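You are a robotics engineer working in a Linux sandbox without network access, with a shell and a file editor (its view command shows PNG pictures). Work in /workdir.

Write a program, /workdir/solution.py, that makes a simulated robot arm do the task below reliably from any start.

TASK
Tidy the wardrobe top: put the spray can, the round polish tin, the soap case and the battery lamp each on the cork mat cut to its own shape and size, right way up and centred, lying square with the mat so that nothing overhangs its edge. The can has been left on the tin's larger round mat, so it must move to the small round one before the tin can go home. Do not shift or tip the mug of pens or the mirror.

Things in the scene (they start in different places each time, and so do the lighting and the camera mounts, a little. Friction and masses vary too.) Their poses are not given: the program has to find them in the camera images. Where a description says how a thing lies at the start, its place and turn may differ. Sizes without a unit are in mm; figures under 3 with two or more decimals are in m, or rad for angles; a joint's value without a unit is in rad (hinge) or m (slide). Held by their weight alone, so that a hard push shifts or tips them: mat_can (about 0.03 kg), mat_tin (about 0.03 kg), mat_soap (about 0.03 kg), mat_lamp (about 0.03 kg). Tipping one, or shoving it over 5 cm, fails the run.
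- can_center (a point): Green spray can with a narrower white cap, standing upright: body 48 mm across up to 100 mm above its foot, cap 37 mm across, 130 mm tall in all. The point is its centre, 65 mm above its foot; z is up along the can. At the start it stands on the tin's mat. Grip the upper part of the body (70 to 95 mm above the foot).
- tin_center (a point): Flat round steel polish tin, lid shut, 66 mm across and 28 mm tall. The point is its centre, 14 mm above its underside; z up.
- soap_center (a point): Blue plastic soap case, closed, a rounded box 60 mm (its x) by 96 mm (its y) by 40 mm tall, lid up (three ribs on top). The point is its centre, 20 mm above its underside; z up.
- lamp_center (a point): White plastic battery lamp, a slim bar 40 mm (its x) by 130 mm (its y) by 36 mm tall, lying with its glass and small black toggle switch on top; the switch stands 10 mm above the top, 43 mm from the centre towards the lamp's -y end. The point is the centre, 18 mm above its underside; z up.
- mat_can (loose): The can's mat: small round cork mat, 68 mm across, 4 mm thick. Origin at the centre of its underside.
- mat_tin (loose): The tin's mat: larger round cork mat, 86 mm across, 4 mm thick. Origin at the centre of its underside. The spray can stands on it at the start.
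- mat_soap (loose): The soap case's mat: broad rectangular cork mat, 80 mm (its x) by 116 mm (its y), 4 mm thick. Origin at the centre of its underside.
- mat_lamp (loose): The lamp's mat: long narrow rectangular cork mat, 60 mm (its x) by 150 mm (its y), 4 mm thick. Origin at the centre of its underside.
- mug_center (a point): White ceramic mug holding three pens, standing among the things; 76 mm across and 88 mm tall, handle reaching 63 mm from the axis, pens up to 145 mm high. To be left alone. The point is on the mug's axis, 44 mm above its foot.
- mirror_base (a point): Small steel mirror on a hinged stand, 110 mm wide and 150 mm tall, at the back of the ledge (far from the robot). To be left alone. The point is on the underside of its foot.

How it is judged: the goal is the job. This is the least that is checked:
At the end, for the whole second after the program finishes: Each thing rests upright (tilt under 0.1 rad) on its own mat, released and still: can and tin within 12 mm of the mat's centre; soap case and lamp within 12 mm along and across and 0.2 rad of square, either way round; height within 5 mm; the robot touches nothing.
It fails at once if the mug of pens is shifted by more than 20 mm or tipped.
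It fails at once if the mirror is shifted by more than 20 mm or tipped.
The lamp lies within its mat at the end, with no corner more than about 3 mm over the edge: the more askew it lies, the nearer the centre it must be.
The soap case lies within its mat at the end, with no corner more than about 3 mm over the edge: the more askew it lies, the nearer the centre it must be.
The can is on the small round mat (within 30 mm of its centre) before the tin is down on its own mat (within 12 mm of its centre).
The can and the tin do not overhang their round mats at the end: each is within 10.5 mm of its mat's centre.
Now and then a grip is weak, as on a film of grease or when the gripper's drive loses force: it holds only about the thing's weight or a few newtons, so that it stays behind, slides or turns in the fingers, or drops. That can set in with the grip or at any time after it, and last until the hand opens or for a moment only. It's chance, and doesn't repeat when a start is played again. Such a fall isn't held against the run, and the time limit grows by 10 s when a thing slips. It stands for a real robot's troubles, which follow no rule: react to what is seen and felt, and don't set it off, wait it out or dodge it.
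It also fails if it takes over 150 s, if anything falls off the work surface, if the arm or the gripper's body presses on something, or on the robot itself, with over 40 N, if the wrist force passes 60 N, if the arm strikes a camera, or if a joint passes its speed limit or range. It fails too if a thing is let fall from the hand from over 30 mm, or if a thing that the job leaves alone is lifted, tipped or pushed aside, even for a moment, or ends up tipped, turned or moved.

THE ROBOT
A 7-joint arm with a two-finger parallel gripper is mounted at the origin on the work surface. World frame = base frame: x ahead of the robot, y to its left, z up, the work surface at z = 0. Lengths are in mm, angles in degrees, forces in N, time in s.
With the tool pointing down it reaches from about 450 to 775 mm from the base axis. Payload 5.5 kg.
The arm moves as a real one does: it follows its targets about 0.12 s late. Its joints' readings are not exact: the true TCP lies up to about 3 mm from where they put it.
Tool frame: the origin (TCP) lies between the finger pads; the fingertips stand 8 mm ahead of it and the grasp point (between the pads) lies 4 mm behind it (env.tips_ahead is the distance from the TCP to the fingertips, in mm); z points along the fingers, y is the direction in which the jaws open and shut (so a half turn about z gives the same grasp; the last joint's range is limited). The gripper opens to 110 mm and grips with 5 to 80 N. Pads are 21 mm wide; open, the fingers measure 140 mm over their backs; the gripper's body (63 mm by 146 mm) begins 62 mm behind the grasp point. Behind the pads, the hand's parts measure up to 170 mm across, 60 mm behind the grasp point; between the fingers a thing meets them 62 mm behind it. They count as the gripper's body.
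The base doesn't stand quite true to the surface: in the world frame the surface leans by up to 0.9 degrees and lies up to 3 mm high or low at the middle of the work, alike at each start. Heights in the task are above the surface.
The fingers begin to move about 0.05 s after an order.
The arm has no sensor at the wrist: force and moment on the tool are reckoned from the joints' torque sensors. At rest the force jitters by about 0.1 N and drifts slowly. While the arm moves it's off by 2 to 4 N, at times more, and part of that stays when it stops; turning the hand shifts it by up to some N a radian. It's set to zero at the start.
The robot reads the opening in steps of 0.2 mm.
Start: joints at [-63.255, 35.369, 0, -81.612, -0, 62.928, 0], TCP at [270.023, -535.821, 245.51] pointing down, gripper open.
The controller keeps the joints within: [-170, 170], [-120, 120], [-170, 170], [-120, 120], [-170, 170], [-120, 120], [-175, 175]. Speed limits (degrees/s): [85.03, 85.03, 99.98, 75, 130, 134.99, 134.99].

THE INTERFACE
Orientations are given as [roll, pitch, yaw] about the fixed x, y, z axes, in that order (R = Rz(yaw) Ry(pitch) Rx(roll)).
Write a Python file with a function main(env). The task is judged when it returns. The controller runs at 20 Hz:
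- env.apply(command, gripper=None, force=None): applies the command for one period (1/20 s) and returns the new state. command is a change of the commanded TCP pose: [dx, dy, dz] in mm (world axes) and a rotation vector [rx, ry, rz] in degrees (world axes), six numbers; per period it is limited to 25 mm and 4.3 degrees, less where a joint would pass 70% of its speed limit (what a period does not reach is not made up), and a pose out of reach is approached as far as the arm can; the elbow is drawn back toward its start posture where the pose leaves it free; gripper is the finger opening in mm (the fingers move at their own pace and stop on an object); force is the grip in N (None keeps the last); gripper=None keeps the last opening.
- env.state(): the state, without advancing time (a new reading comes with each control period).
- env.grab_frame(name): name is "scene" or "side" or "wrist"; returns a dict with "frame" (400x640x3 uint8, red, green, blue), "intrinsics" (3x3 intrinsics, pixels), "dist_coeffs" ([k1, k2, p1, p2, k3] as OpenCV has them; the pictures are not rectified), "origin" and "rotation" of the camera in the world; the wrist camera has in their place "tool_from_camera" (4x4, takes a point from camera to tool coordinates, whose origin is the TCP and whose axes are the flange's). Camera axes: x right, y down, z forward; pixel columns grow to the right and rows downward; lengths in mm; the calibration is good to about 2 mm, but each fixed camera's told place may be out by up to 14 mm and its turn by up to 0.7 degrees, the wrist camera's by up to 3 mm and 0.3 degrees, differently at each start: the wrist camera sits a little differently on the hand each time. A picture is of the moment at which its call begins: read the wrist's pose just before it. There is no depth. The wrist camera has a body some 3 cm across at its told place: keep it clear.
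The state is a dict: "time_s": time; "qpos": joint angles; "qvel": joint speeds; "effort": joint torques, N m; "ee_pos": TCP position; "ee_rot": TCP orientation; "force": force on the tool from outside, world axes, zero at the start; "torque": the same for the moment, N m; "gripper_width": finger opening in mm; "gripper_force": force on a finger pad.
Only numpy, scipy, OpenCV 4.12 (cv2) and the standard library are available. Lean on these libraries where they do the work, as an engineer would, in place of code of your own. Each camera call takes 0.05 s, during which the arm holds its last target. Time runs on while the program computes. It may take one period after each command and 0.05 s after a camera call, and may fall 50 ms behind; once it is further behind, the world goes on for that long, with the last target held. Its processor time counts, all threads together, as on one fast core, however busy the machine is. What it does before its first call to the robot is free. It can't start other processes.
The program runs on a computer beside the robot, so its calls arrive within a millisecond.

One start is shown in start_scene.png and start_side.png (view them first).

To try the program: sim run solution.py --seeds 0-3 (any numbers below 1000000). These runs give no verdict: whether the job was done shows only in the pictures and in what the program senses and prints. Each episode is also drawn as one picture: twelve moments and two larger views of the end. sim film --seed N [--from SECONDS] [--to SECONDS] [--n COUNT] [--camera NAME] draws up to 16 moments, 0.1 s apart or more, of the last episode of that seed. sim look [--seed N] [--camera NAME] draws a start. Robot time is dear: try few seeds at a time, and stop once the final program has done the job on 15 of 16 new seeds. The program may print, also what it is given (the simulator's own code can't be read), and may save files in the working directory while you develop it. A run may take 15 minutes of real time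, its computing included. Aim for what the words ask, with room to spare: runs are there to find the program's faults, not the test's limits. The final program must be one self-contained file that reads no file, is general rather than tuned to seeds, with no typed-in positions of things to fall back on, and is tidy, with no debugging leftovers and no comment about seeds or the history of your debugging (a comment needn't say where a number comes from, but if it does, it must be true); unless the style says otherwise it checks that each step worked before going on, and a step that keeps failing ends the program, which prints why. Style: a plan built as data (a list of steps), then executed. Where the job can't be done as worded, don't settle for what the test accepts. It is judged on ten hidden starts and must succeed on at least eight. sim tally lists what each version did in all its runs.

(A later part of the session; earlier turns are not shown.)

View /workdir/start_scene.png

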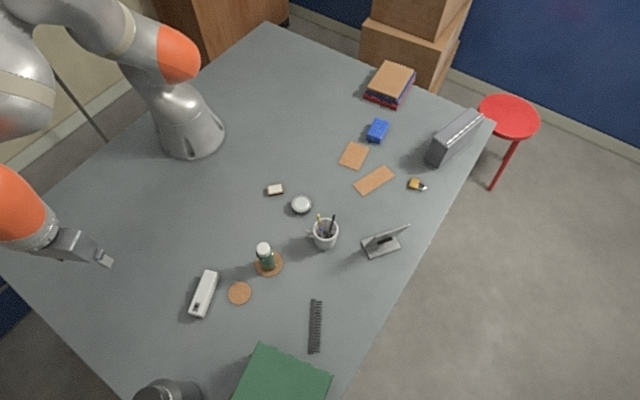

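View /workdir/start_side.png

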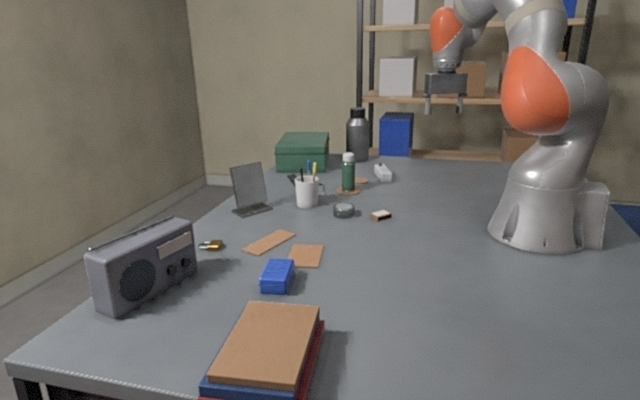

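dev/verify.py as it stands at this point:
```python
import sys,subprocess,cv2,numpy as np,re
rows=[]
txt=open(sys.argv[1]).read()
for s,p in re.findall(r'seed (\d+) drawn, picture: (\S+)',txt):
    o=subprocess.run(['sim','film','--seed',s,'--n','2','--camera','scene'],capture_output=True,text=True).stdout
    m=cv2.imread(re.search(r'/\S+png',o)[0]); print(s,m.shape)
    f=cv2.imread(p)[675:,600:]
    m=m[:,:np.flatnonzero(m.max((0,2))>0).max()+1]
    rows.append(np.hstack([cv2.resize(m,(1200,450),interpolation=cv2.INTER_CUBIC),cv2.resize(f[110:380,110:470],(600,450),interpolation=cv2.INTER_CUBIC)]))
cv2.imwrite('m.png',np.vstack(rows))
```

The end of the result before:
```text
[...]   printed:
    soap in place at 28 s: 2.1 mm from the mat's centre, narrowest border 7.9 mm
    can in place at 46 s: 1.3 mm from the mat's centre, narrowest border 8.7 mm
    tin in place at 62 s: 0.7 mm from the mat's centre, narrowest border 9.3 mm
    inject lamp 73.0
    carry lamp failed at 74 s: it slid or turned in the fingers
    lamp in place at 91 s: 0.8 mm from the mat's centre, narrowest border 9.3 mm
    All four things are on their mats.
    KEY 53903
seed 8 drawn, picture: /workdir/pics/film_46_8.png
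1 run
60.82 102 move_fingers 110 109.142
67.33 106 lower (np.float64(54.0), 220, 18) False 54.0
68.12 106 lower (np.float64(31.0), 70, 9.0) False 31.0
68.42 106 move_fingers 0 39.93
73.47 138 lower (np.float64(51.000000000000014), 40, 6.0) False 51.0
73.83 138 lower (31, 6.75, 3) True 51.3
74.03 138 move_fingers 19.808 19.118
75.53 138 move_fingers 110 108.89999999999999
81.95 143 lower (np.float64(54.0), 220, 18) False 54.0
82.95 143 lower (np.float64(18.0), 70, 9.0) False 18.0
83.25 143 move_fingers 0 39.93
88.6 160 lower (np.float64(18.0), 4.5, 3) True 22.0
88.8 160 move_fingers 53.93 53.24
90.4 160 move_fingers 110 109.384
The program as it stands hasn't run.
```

```bash
cd /workdir; md5sum solution.py; sim run solution.py --seeds 300-303 | tee dev/g1.txt | grep -v drawn; python3 dev/verify.py dev/g1.txt >/dev/null; mv m.png m1.png; [ $(grep -c "All four" dev/g1.txt) = 4 ] && { sim run solution.py --seeds 304-307 | tee dev/g2.txt | grep -v drawn; python3 dev/verify.py dev/g2.txt >/dev/null; mv m.png m2.png; }
```

View /workdir/m1.png

View /workdir/m2.png

```text
8f510a6db397e92f7d465483a0a4eeeb  solution.py
seed 300: ran (82.32 s, 3.57 s of it while the program computed)
  peaks (forces smoothed over 0.04 s; joint_speed as a share of its limit): {'wrist_N': 8.9, 'joint_speed': 0.57}
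  printed:
    lamp in place at 30 s: 0.5 mm from the mat's centre, narrowest border 9.6 mm
    soap in place at 51 s: 0.5 mm from the mat's centre, narrowest border 9.4 mm
    can in place at 64 s: 0.5 mm from the mat's centre, narrowest border 9.5 mm
    tin in place at 81 s: 0.1 mm from the mat's centre, narrowest border 9.9 mm
    All four things are on their mats.
seed 301: ran (108.44 s, 3.84 s of it while the program computed)
  peaks (forces smoothed over 0.04 s; joint_speed as a share of its limit): {'wrist_N': 12.05, 'joint_speed': 0.59}
  printed:
    can in place at 31 s: 0.4 mm from the mat's centre, narrowest border 9.6 mm
    carry lamp failed at 38 s: the grip lost its force
    lamp in place at 58 s: 0.9 mm from the mat's centre, narrowest border 9.0 mm
    soap in place at 75 s: 1.0 mm from the mat's centre, narrowest border 9.2 mm
    carry tin failed at 83 s: the grip lost its force
    tin in place at 105 s: 1.1 mm from the mat's centre, narrowest border 8.9 mm
    lamp in place at 107 s: 0.4 mm from the mat's centre, narrowest border 9.2 mm
    All four things are on their mats.
seed 302: ran (78.93 s, 4.03 s of it while the program computed)
  peaks (forces smoothed over 0.04 s; joint_speed as a share of its limit): {'wrist_N': 18.65, 'joint_speed': 0.55}
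  printed:
    can in place at 32 s: 0.7 mm from the mat's centre, narrowest border 9.3 mm
    soap in place at 46 s: 0.6 mm from the mat's centre, narrowest border 9.4 mm
    tin in place at 58 s: 0.9 mm from the mat's centre, narrowest border 9.1 mm
    lamp in place at 77 s: 0.5 mm from the mat's centre, narrowest border 9.5 mm
    All four things are on their mats.
seed 303: ran (101.39 s, 3.64 s of it while the program computed)
  peaks (forces smoothed over 0.04 s; joint_speed as a share of its limit): {'wrist_N': 18.59, 'joint_speed': 0.57}
  printed:
    carry soap failed at 23 s: the grip lost its force
    soap in place at 46 s: 2.3 mm from the mat's centre, narrowest border 7.7 mm
    can in place at 67 s: 1.0 mm from the mat's centre, narrowest border 9.0 mm
    tin in place at 84 s: 0.6 mm from the mat's centre, narrowest border 9.4 mm
    lamp in place at 100 s: 0.6 mm from the mat's centre, narrowest border 9.1 mm
    All four things are on their mats.
4 run
seed 304: ran (89.85 s, 3.5 s of it while the program computed)
  peaks (forces smoothed over 0.04 s; joint_speed as a share of its limit): {'wrist_N': 16.95, 'joint_speed': 0.57}
  printed:
    can in place at 32 s: 0.3 mm from the mat's centre, narrowest border 9.7 mm
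    carry lamp failed at 39 s: the grip lost its force
    lamp in place at 57 s: 0.5 mm from the mat's centre, narrowest border 9.2 mm
    tin in place at 74 s: 0.6 mm from the mat's centre, narrowest border 9.4 mm
    soap in place at 88 s: 1.5 mm from the mat's centre, narrowest border 8.6 mm
    All four things are on their mats.
seed 305: ran (106.62 s, 3.38 s of it while the program computed)
  peaks (forces smoothed over 0.04 s; joint_speed as a share of its limit): {'wrist_N': 16.1, 'joint_speed': 0.58}
  printed:
    lamp in place at 29 s: 1.2 mm from the mat's centre, narrowest border 9.0 mm
    carry can failed at 37 s: the grip lost its force
    can in place at 60 s: 0.9 mm from the mat's centre, narrowest border 9.1 mm
    soap in place at 74 s: 2.2 mm from the mat's centre, narrowest border 7.8 mm
    carry tin failed at 81 s: the grip lost its force
    tin in place at 105 s: 0.3 mm from the mat's centre, narrowest border 9.7 mm
    All four things are on their mats.
seed 306: ran (77.69 s, 3.04 s of it while the program computed)
  peaks (forces smoothed over 0.04 s; joint_speed as a share of its limit): {'wrist_N': 13.12, 'joint_speed': 0.57}
  printed:
    soap in place at 30 s: 1.4 mm from the mat's centre, narrowest border 8.5 mm
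    can in place at 47 s: 0.5 mm from the mat's centre, narrowest border 9.5 mm
    lamp in place at 63 s: 0.8 mm from the mat's centre, narrowest border 9.3 mm
    tin in place at 76 s: 0.6 mm from the mat's centre, narrowest border 9.4 mm
    All four things are on their mats.
seed 307: ran (89.82 s, 3.32 s of it while the program computed)
  peaks (forces smoothed over 0.04 s; joint_speed as a share of its limit): {'wrist_N': 12.68, 'joint_speed': 0.59}
  printed:
    can in place at 30 s: 0.4 mm from the mat's centre, narrowest border 9.6 mm
    carry tin failed at 36 s: the grip lost its force
    tin in place at 57 s: 0.9 mm from the mat's centre, narrowest border 9.1 mm
    lamp in place at 74 s: 0.4 mm from the mat's centre, narrowest border 9.5 mm
    soap in place at 88 s: 1.8 mm from the mat's centre, narrowest border 8.3 mm
    All four things are on their mats.
4 run
```

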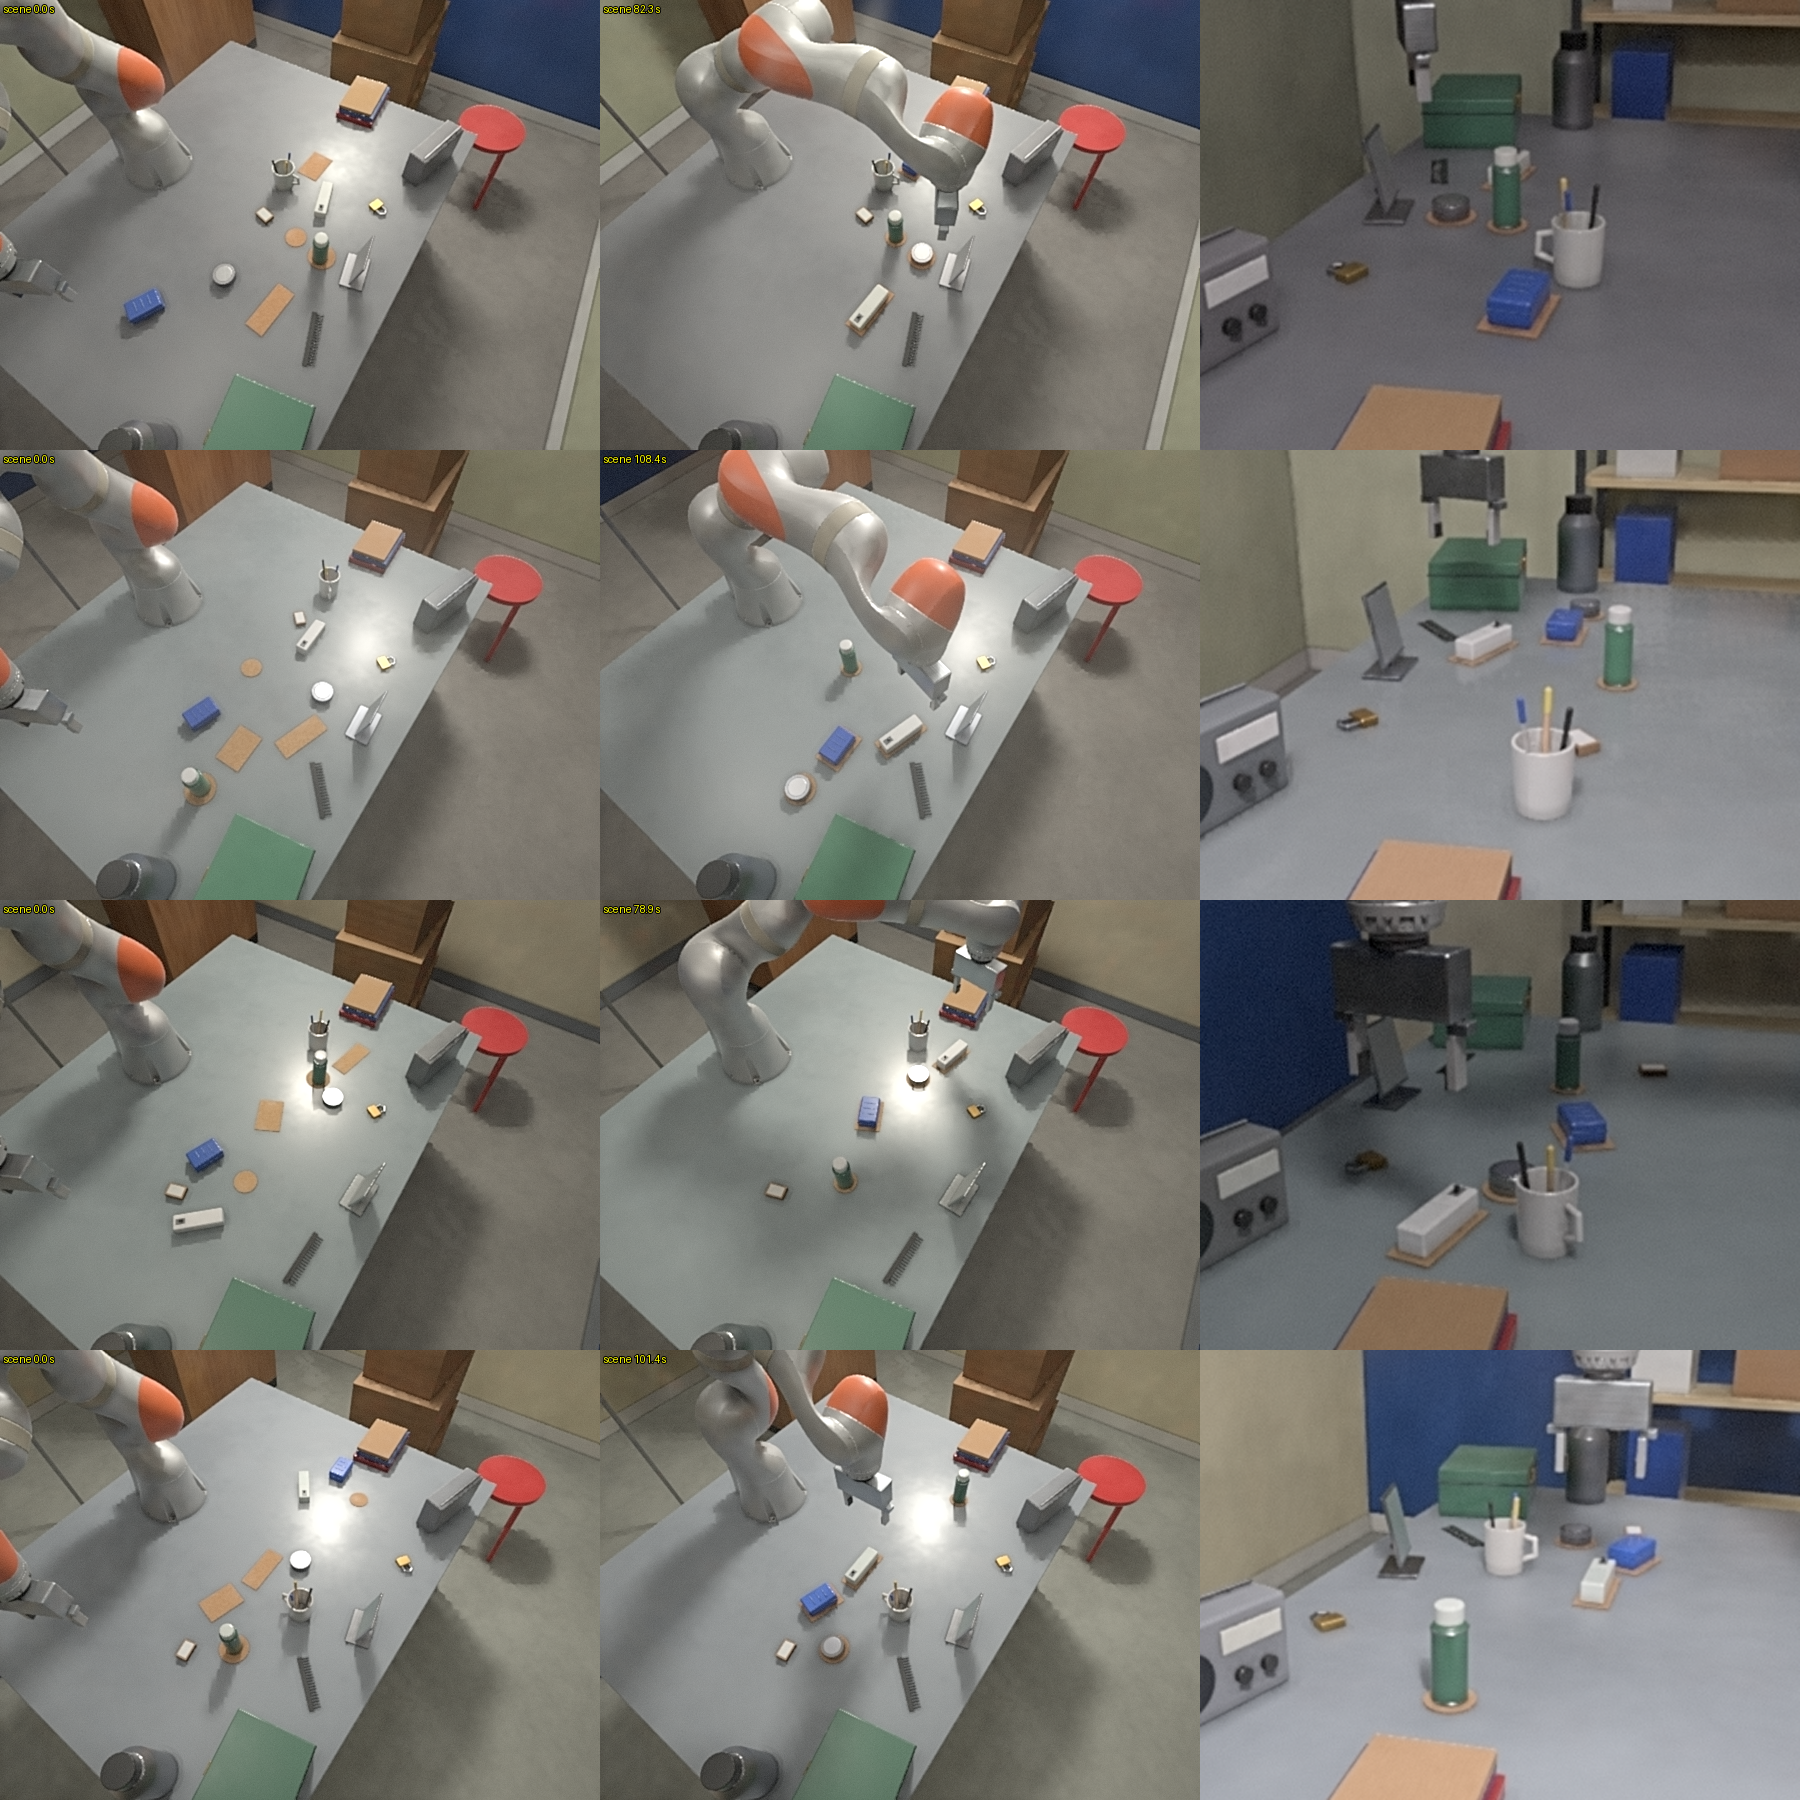

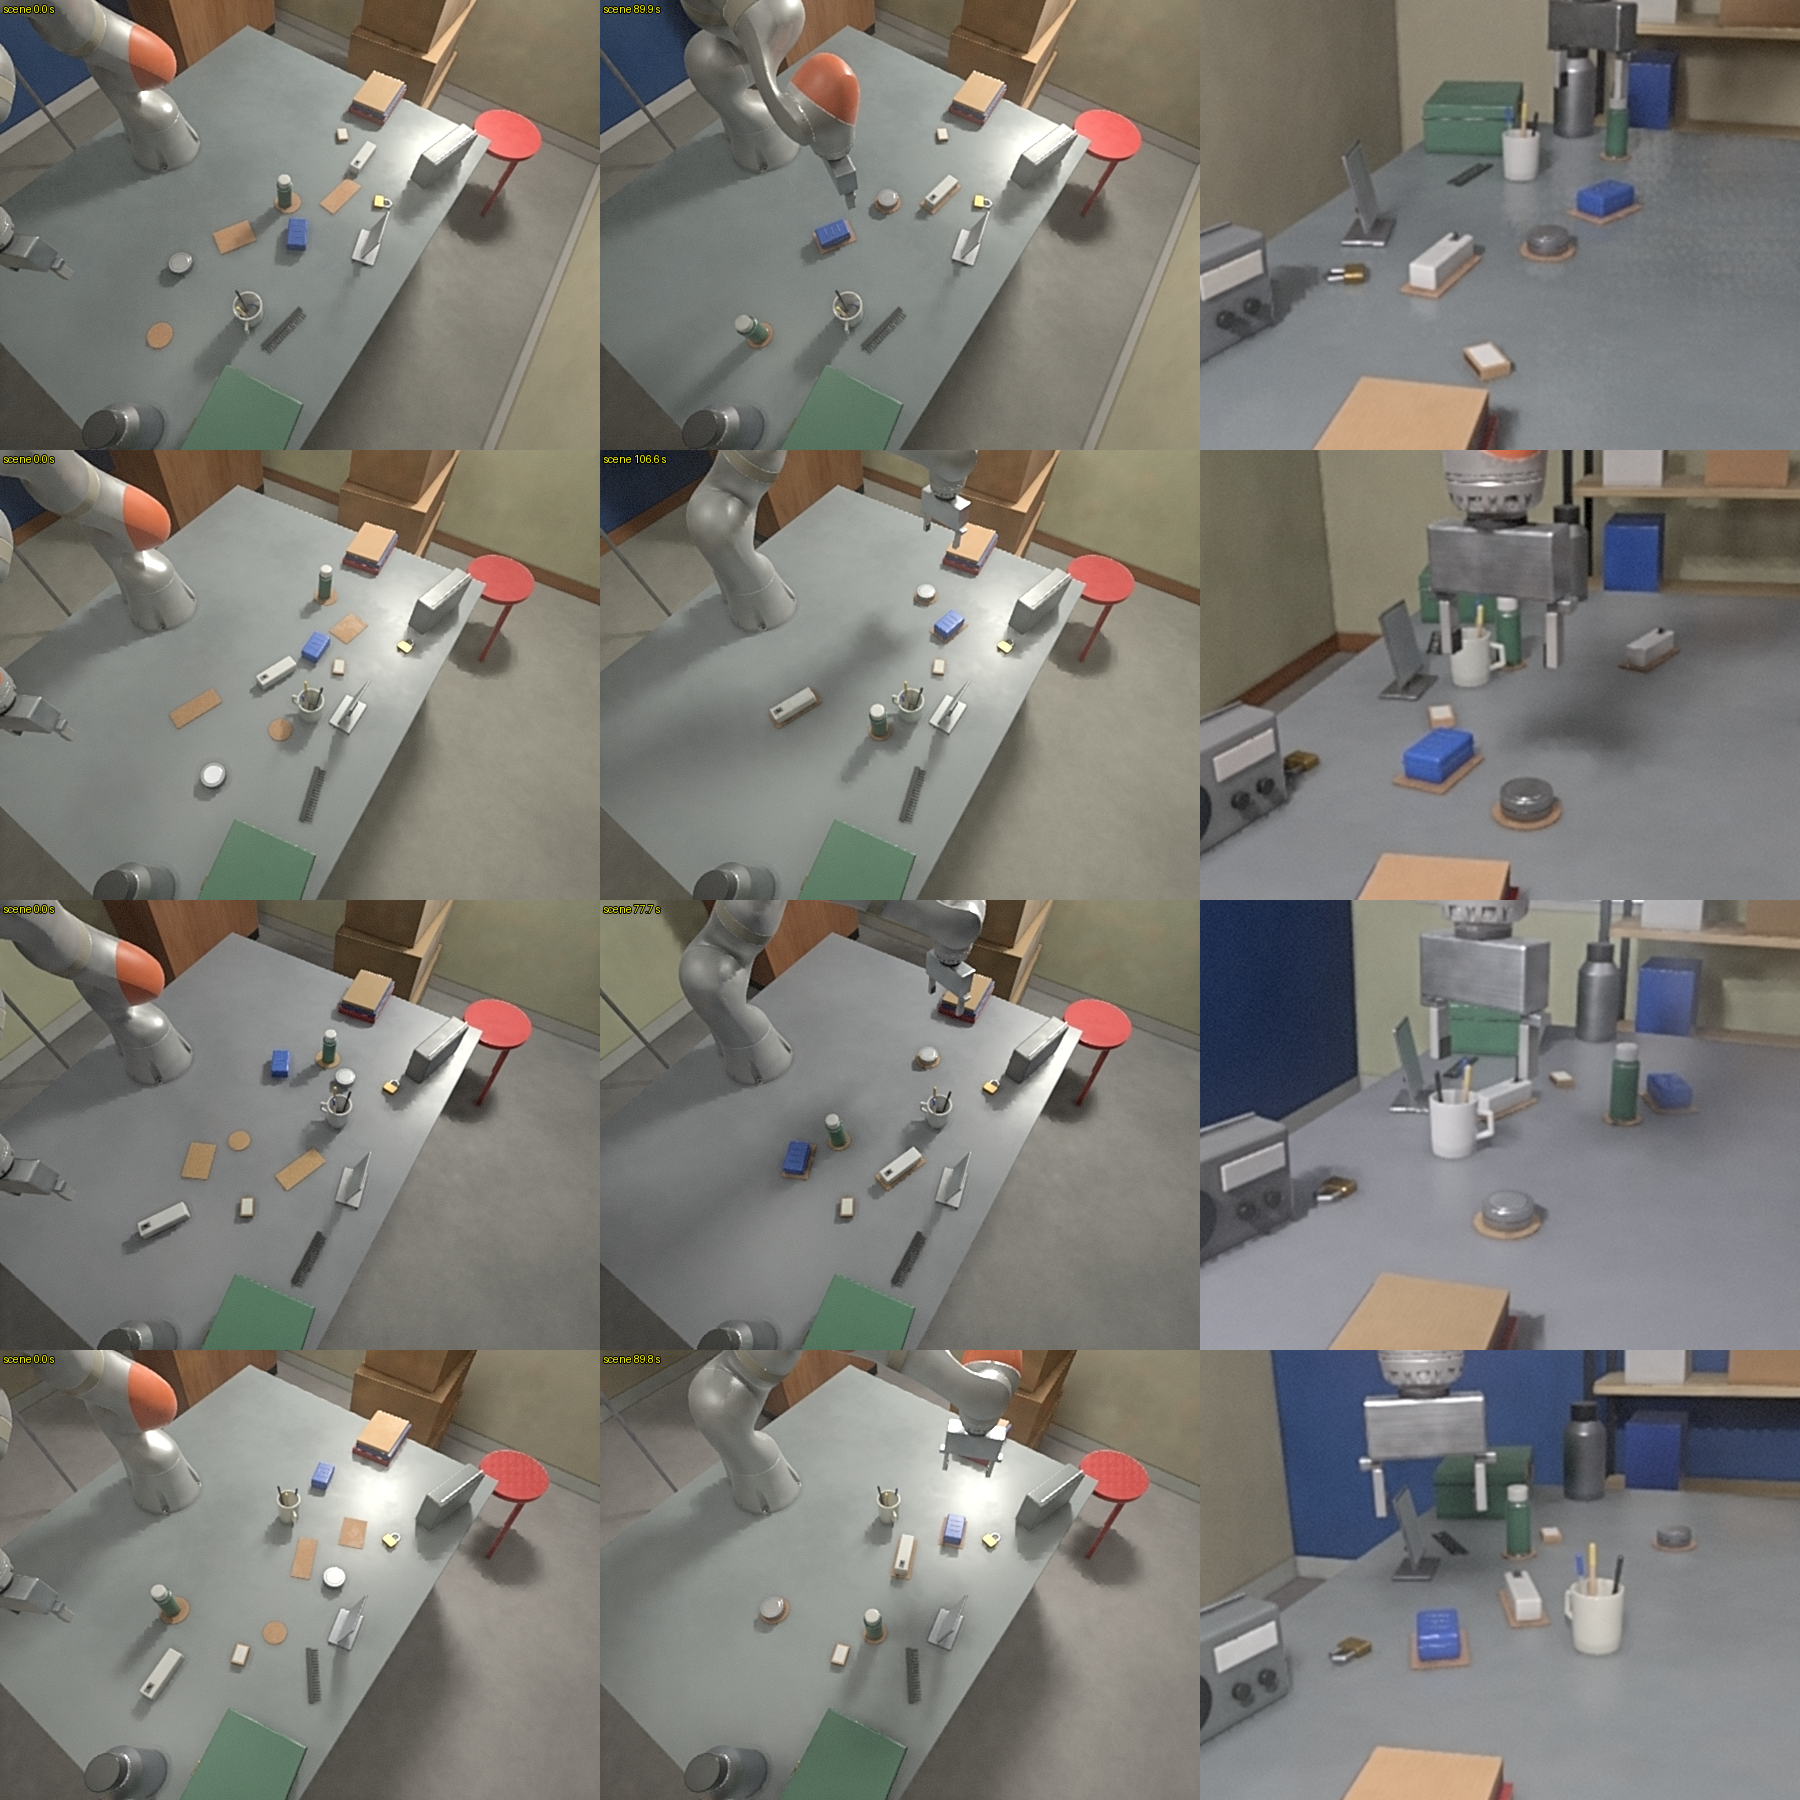

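```bash
cd /workdir; md5sum solution.py; sim run solution.py --seeds 308-311 | tee dev/g3.txt | grep -v drawn; python3 dev/verify.py dev/g3.txt >/dev/null; mv m.png m3.png; rm -f m4.png; [ $(grep -c "All four" dev/g3.txt) = 4 ] && { sim run solution.py --seeds 312-315 | tee dev/g4.txt | grep -v drawn; python3 dev/verify.py dev/g4.txt >/dev/null; mv m.png m4.png; }; sim tally | tail -3
```

View /workdir/m3.png

View /workdir/m4.png

```text
8f510a6db397e92f7d465483a0a4eeeb  solution.py
seed 308: ran (75.76 s, 3.51 s of it while the program computed)
  peaks (forces smoothed over 0.04 s; joint_speed as a share of its limit): {'wrist_N': 14.75, 'joint_speed': 0.59}
  printed:
    soap in place at 28 s: 1.7 mm from the mat's centre, narrowest border 8.2 mm
    lamp in place at 44 s: 0.6 mm from the mat's centre, narrowest border 9.4 mm
    can in place at 59 s: 0.8 mm from the mat's centre, narrowest border 9.2 mm
    tin in place at 74 s: 0.1 mm from the mat's centre, narrowest border 9.9 mm
    All four things are on their mats.
seed 309: ran (98.0 s, 3.6 s of it while the program computed)
  peaks (forces smoothed over 0.04 s; joint_speed as a share of its limit): {'wrist_N': 10.74, 'joint_speed': 0.55}
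  printed:
    can in place at 38 s: 1.4 mm from the mat's centre, narrowest border 8.6 mm
    soap in place at 52 s: 2.5 mm from the mat's centre, narrowest border 7.4 mm
    tin in place at 68 s: 1.2 mm from the mat's centre, narrowest border 8.8 mm
    carry lamp failed at 76 s: the grip lost its force
    lamp in place at 97 s: 1.3 mm from the mat's centre, narrowest border 8.6 mm
    All four things are on their mats.
seed 310: ran (99.23 s, 3.28 s of it while the program computed)
  peaks (forces smoothed over 0.04 s; joint_speed as a share of its limit): {'wrist_N': 7.55, 'joint_speed': 0.57}
  printed:
    can in place at 34 s: 0.3 mm from the mat's centre, narrowest border 9.7 mm
    carry tin failed at 42 s: the grip lost its force
    tin in place at 65 s: 0.4 mm from the mat's centre, narrowest border 9.6 mm
    soap in place at 81 s: 2.2 mm from the mat's centre, narrowest border 7.8 mm
    lamp in place at 98 s: 1.0 mm from the mat's centre, narrowest border 9.0 mm
    All four things are on their mats.
seed 311: ran (78.98 s, 3.28 s of it while the program computed)
  peaks (forces smoothed over 0.04 s; joint_speed as a share of its limit): {'wrist_N': 19.62, 'joint_speed': 0.59}
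  printed:
    can in place at 32 s: 1.0 mm from the mat's centre, narrowest border 9.0 mm
    lamp in place at 50 s: 0.9 mm from the mat's centre, narrowest border 9.1 mm
    tin in place at 63 s: 0.8 mm from the mat's centre, narrowest border 9.2 mm
    soap in place at 78 s: 0.5 mm from the mat's centre, narrowest border 9.5 mm
    All four things are on their mats.
4 run
seed 312: ran (83.13 s, 3.43 s of it while the program computed)
  peaks (forces smoothed over 0.04 s; joint_speed as a share of its limit): {'wrist_N': 19.18, 'joint_speed': 0.59}
  printed:
    lamp in place at 31 s: 1.3 mm from the mat's centre, narrowest border 8.8 mm
    can in place at 48 s: 0.9 mm from the mat's centre, narrowest border 9.1 mm
    soap in place at 67 s: 0.7 mm from the mat's centre, narrowest border 9.4 mm
    tin in place at 82 s: 1.1 mm from the mat's centre, narrowest border 8.9 mm
    All four things are on their mats.
seed 313: ran (80.13 s, 3.53 s of it while the program computed)
  peaks (forces smoothed over 0.04 s; joint_speed as a share of its limit): {'wrist_N': 13.4, 'joint_speed': 0.58}
  printed:
    can in place at 28 s: 0.6 mm from the mat's centre, narrowest border 9.4 mm
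    tin in place at 43 s: 0.8 mm from the mat's centre, narrowest border 9.2 mm
    lamp in place at 60 s: 0.7 mm from the mat's centre, narrowest border 9.4 mm
    soap in place at 79 s: 2.0 mm from the mat's centre, narrowest border 8.1 mm
    All four things are on their mats.
seed 314: ran (85.47 s, 3.32 s of it while the program computed)
  peaks (forces smoothed over 0.04 s; joint_speed as a share of its limit): {'wrist_N': 21.31, 'joint_speed': 0.59}
  printed:
    lamp in place at 28 s: 0.7 mm from the mat's centre, narrowest border 9.2 mm
    can in place at 49 s: 1.0 mm from the mat's centre, narrowest border 9.0 mm
    tin in place at 68 s: 0.3 mm from the mat's centre, narrowest border 9.7 mm
    soap in place at 84 s: 0.2 mm from the mat's centre, narrowest border 9.8 mm
    All four things are on their mats.
seed 315: ran (76.63 s, 3.23 s of it while the program computed)
  peaks (forces smoothed over 0.04 s; joint_speed as a share of its limit): {'wrist_N': 14.65, 'joint_speed': 0.59}
  printed:
    can in place at 29 s: 1.2 mm from the mat's centre, narrowest border 8.8 mm
    tin in place at 47 s: 0.1 mm from the mat's centre, narrowest border 9.9 mm
    lamp in place at 62 s: 0.9 mm from the mat's centre, narrowest border 9.2 mm
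    soap in place at 75 s: 1.4 mm from the mat's centre, narrowest border 8.7 mm
    All four things are on their mats.
4 run
version 14, solution.py: 16 runs, on seeds 200-215; peak wrist force 21 N, highest fall 0 mm, largest shift of a thing to be left alone 0 mm
version 15, dev/run.py: 1 runs, on seeds 8; peak wrist force 18 N, highest fall 5 mm, largest shift of a thing to be left alone 0 mm
version 16, solution.py as it stands: 16 runs, on seeds 300-315; peak wrist force 21 N, highest fall 0 mm, largest shift of a thing to be left alone 0 mm
```

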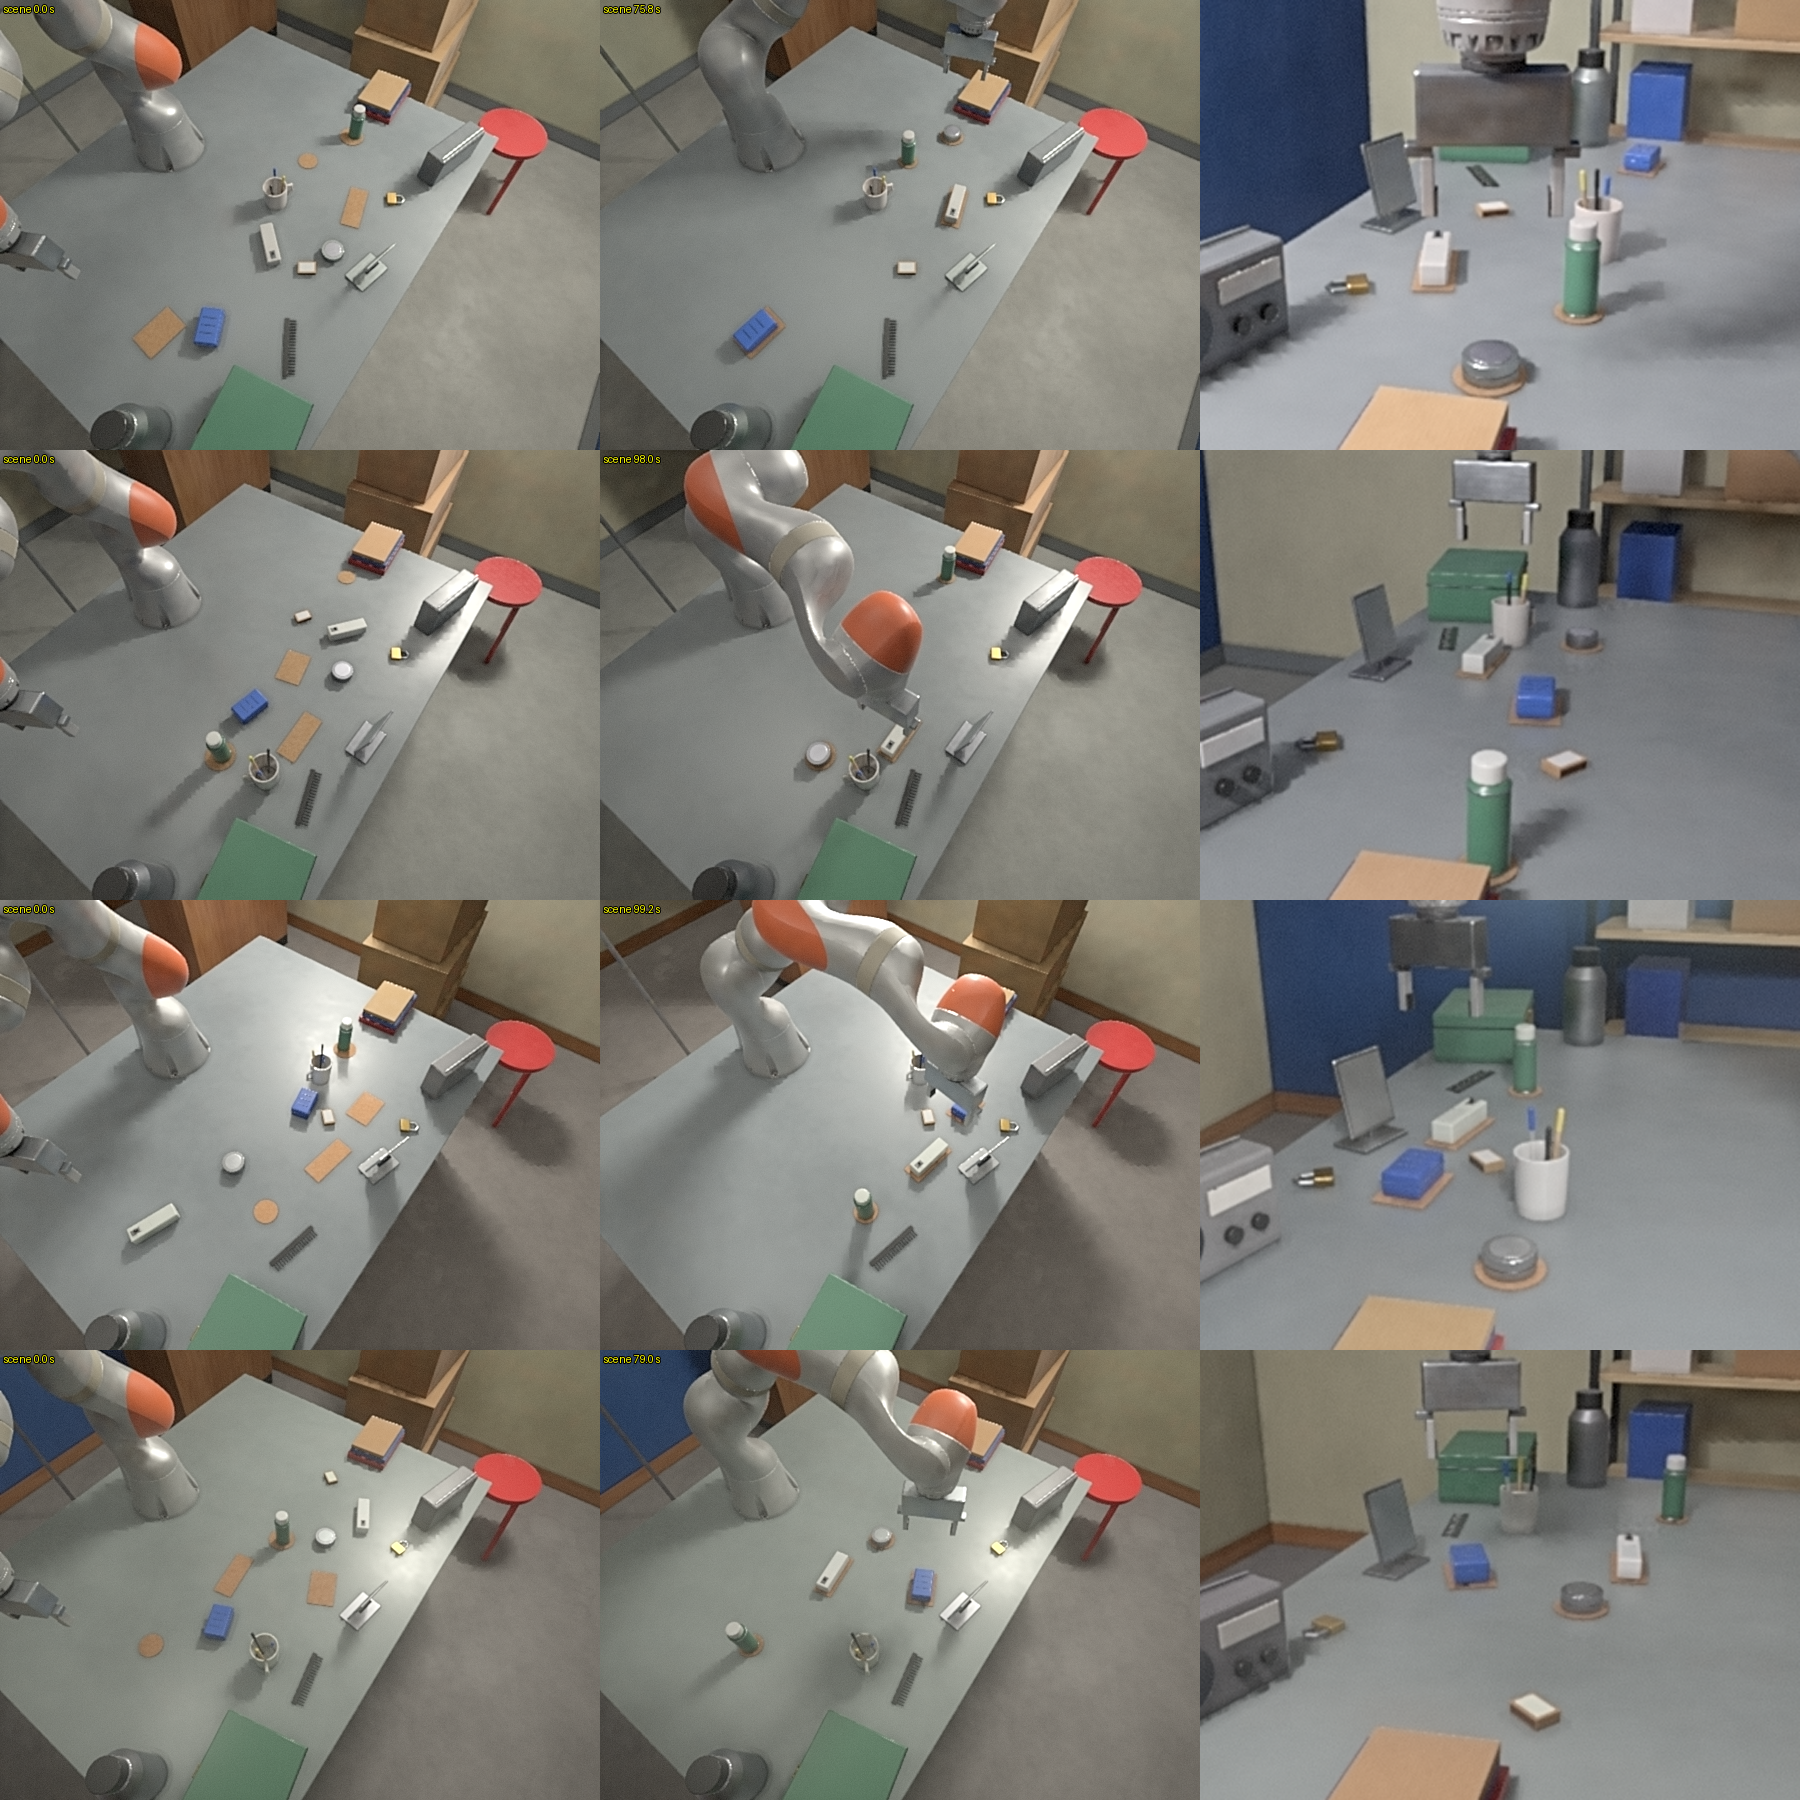

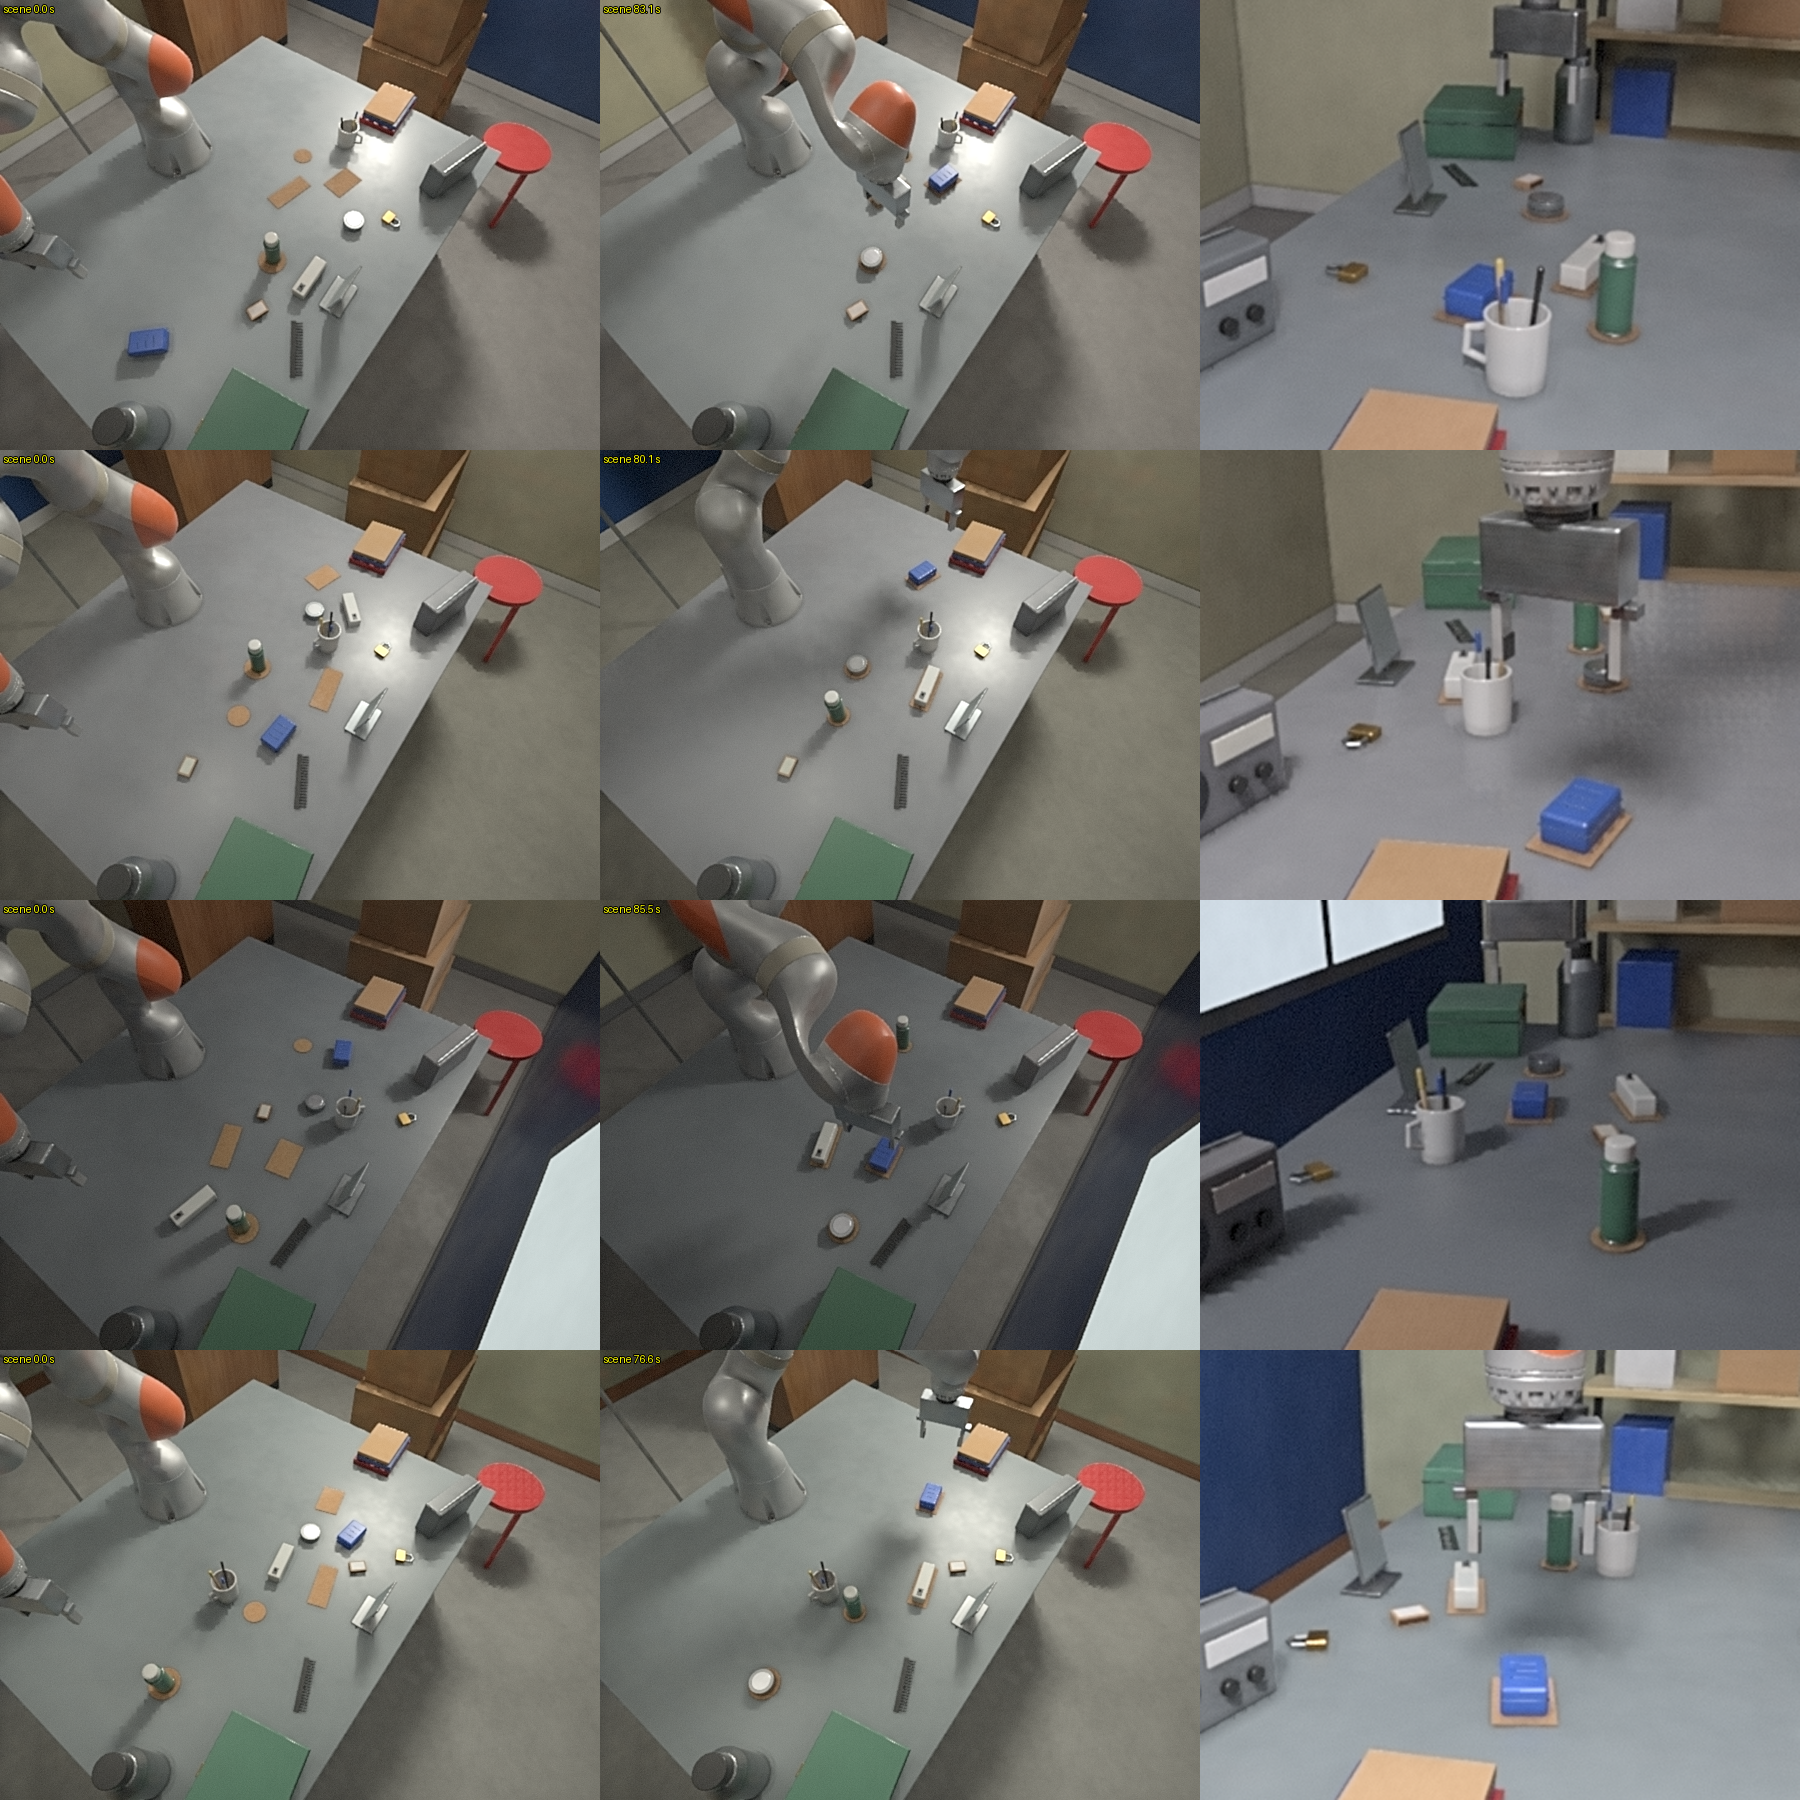

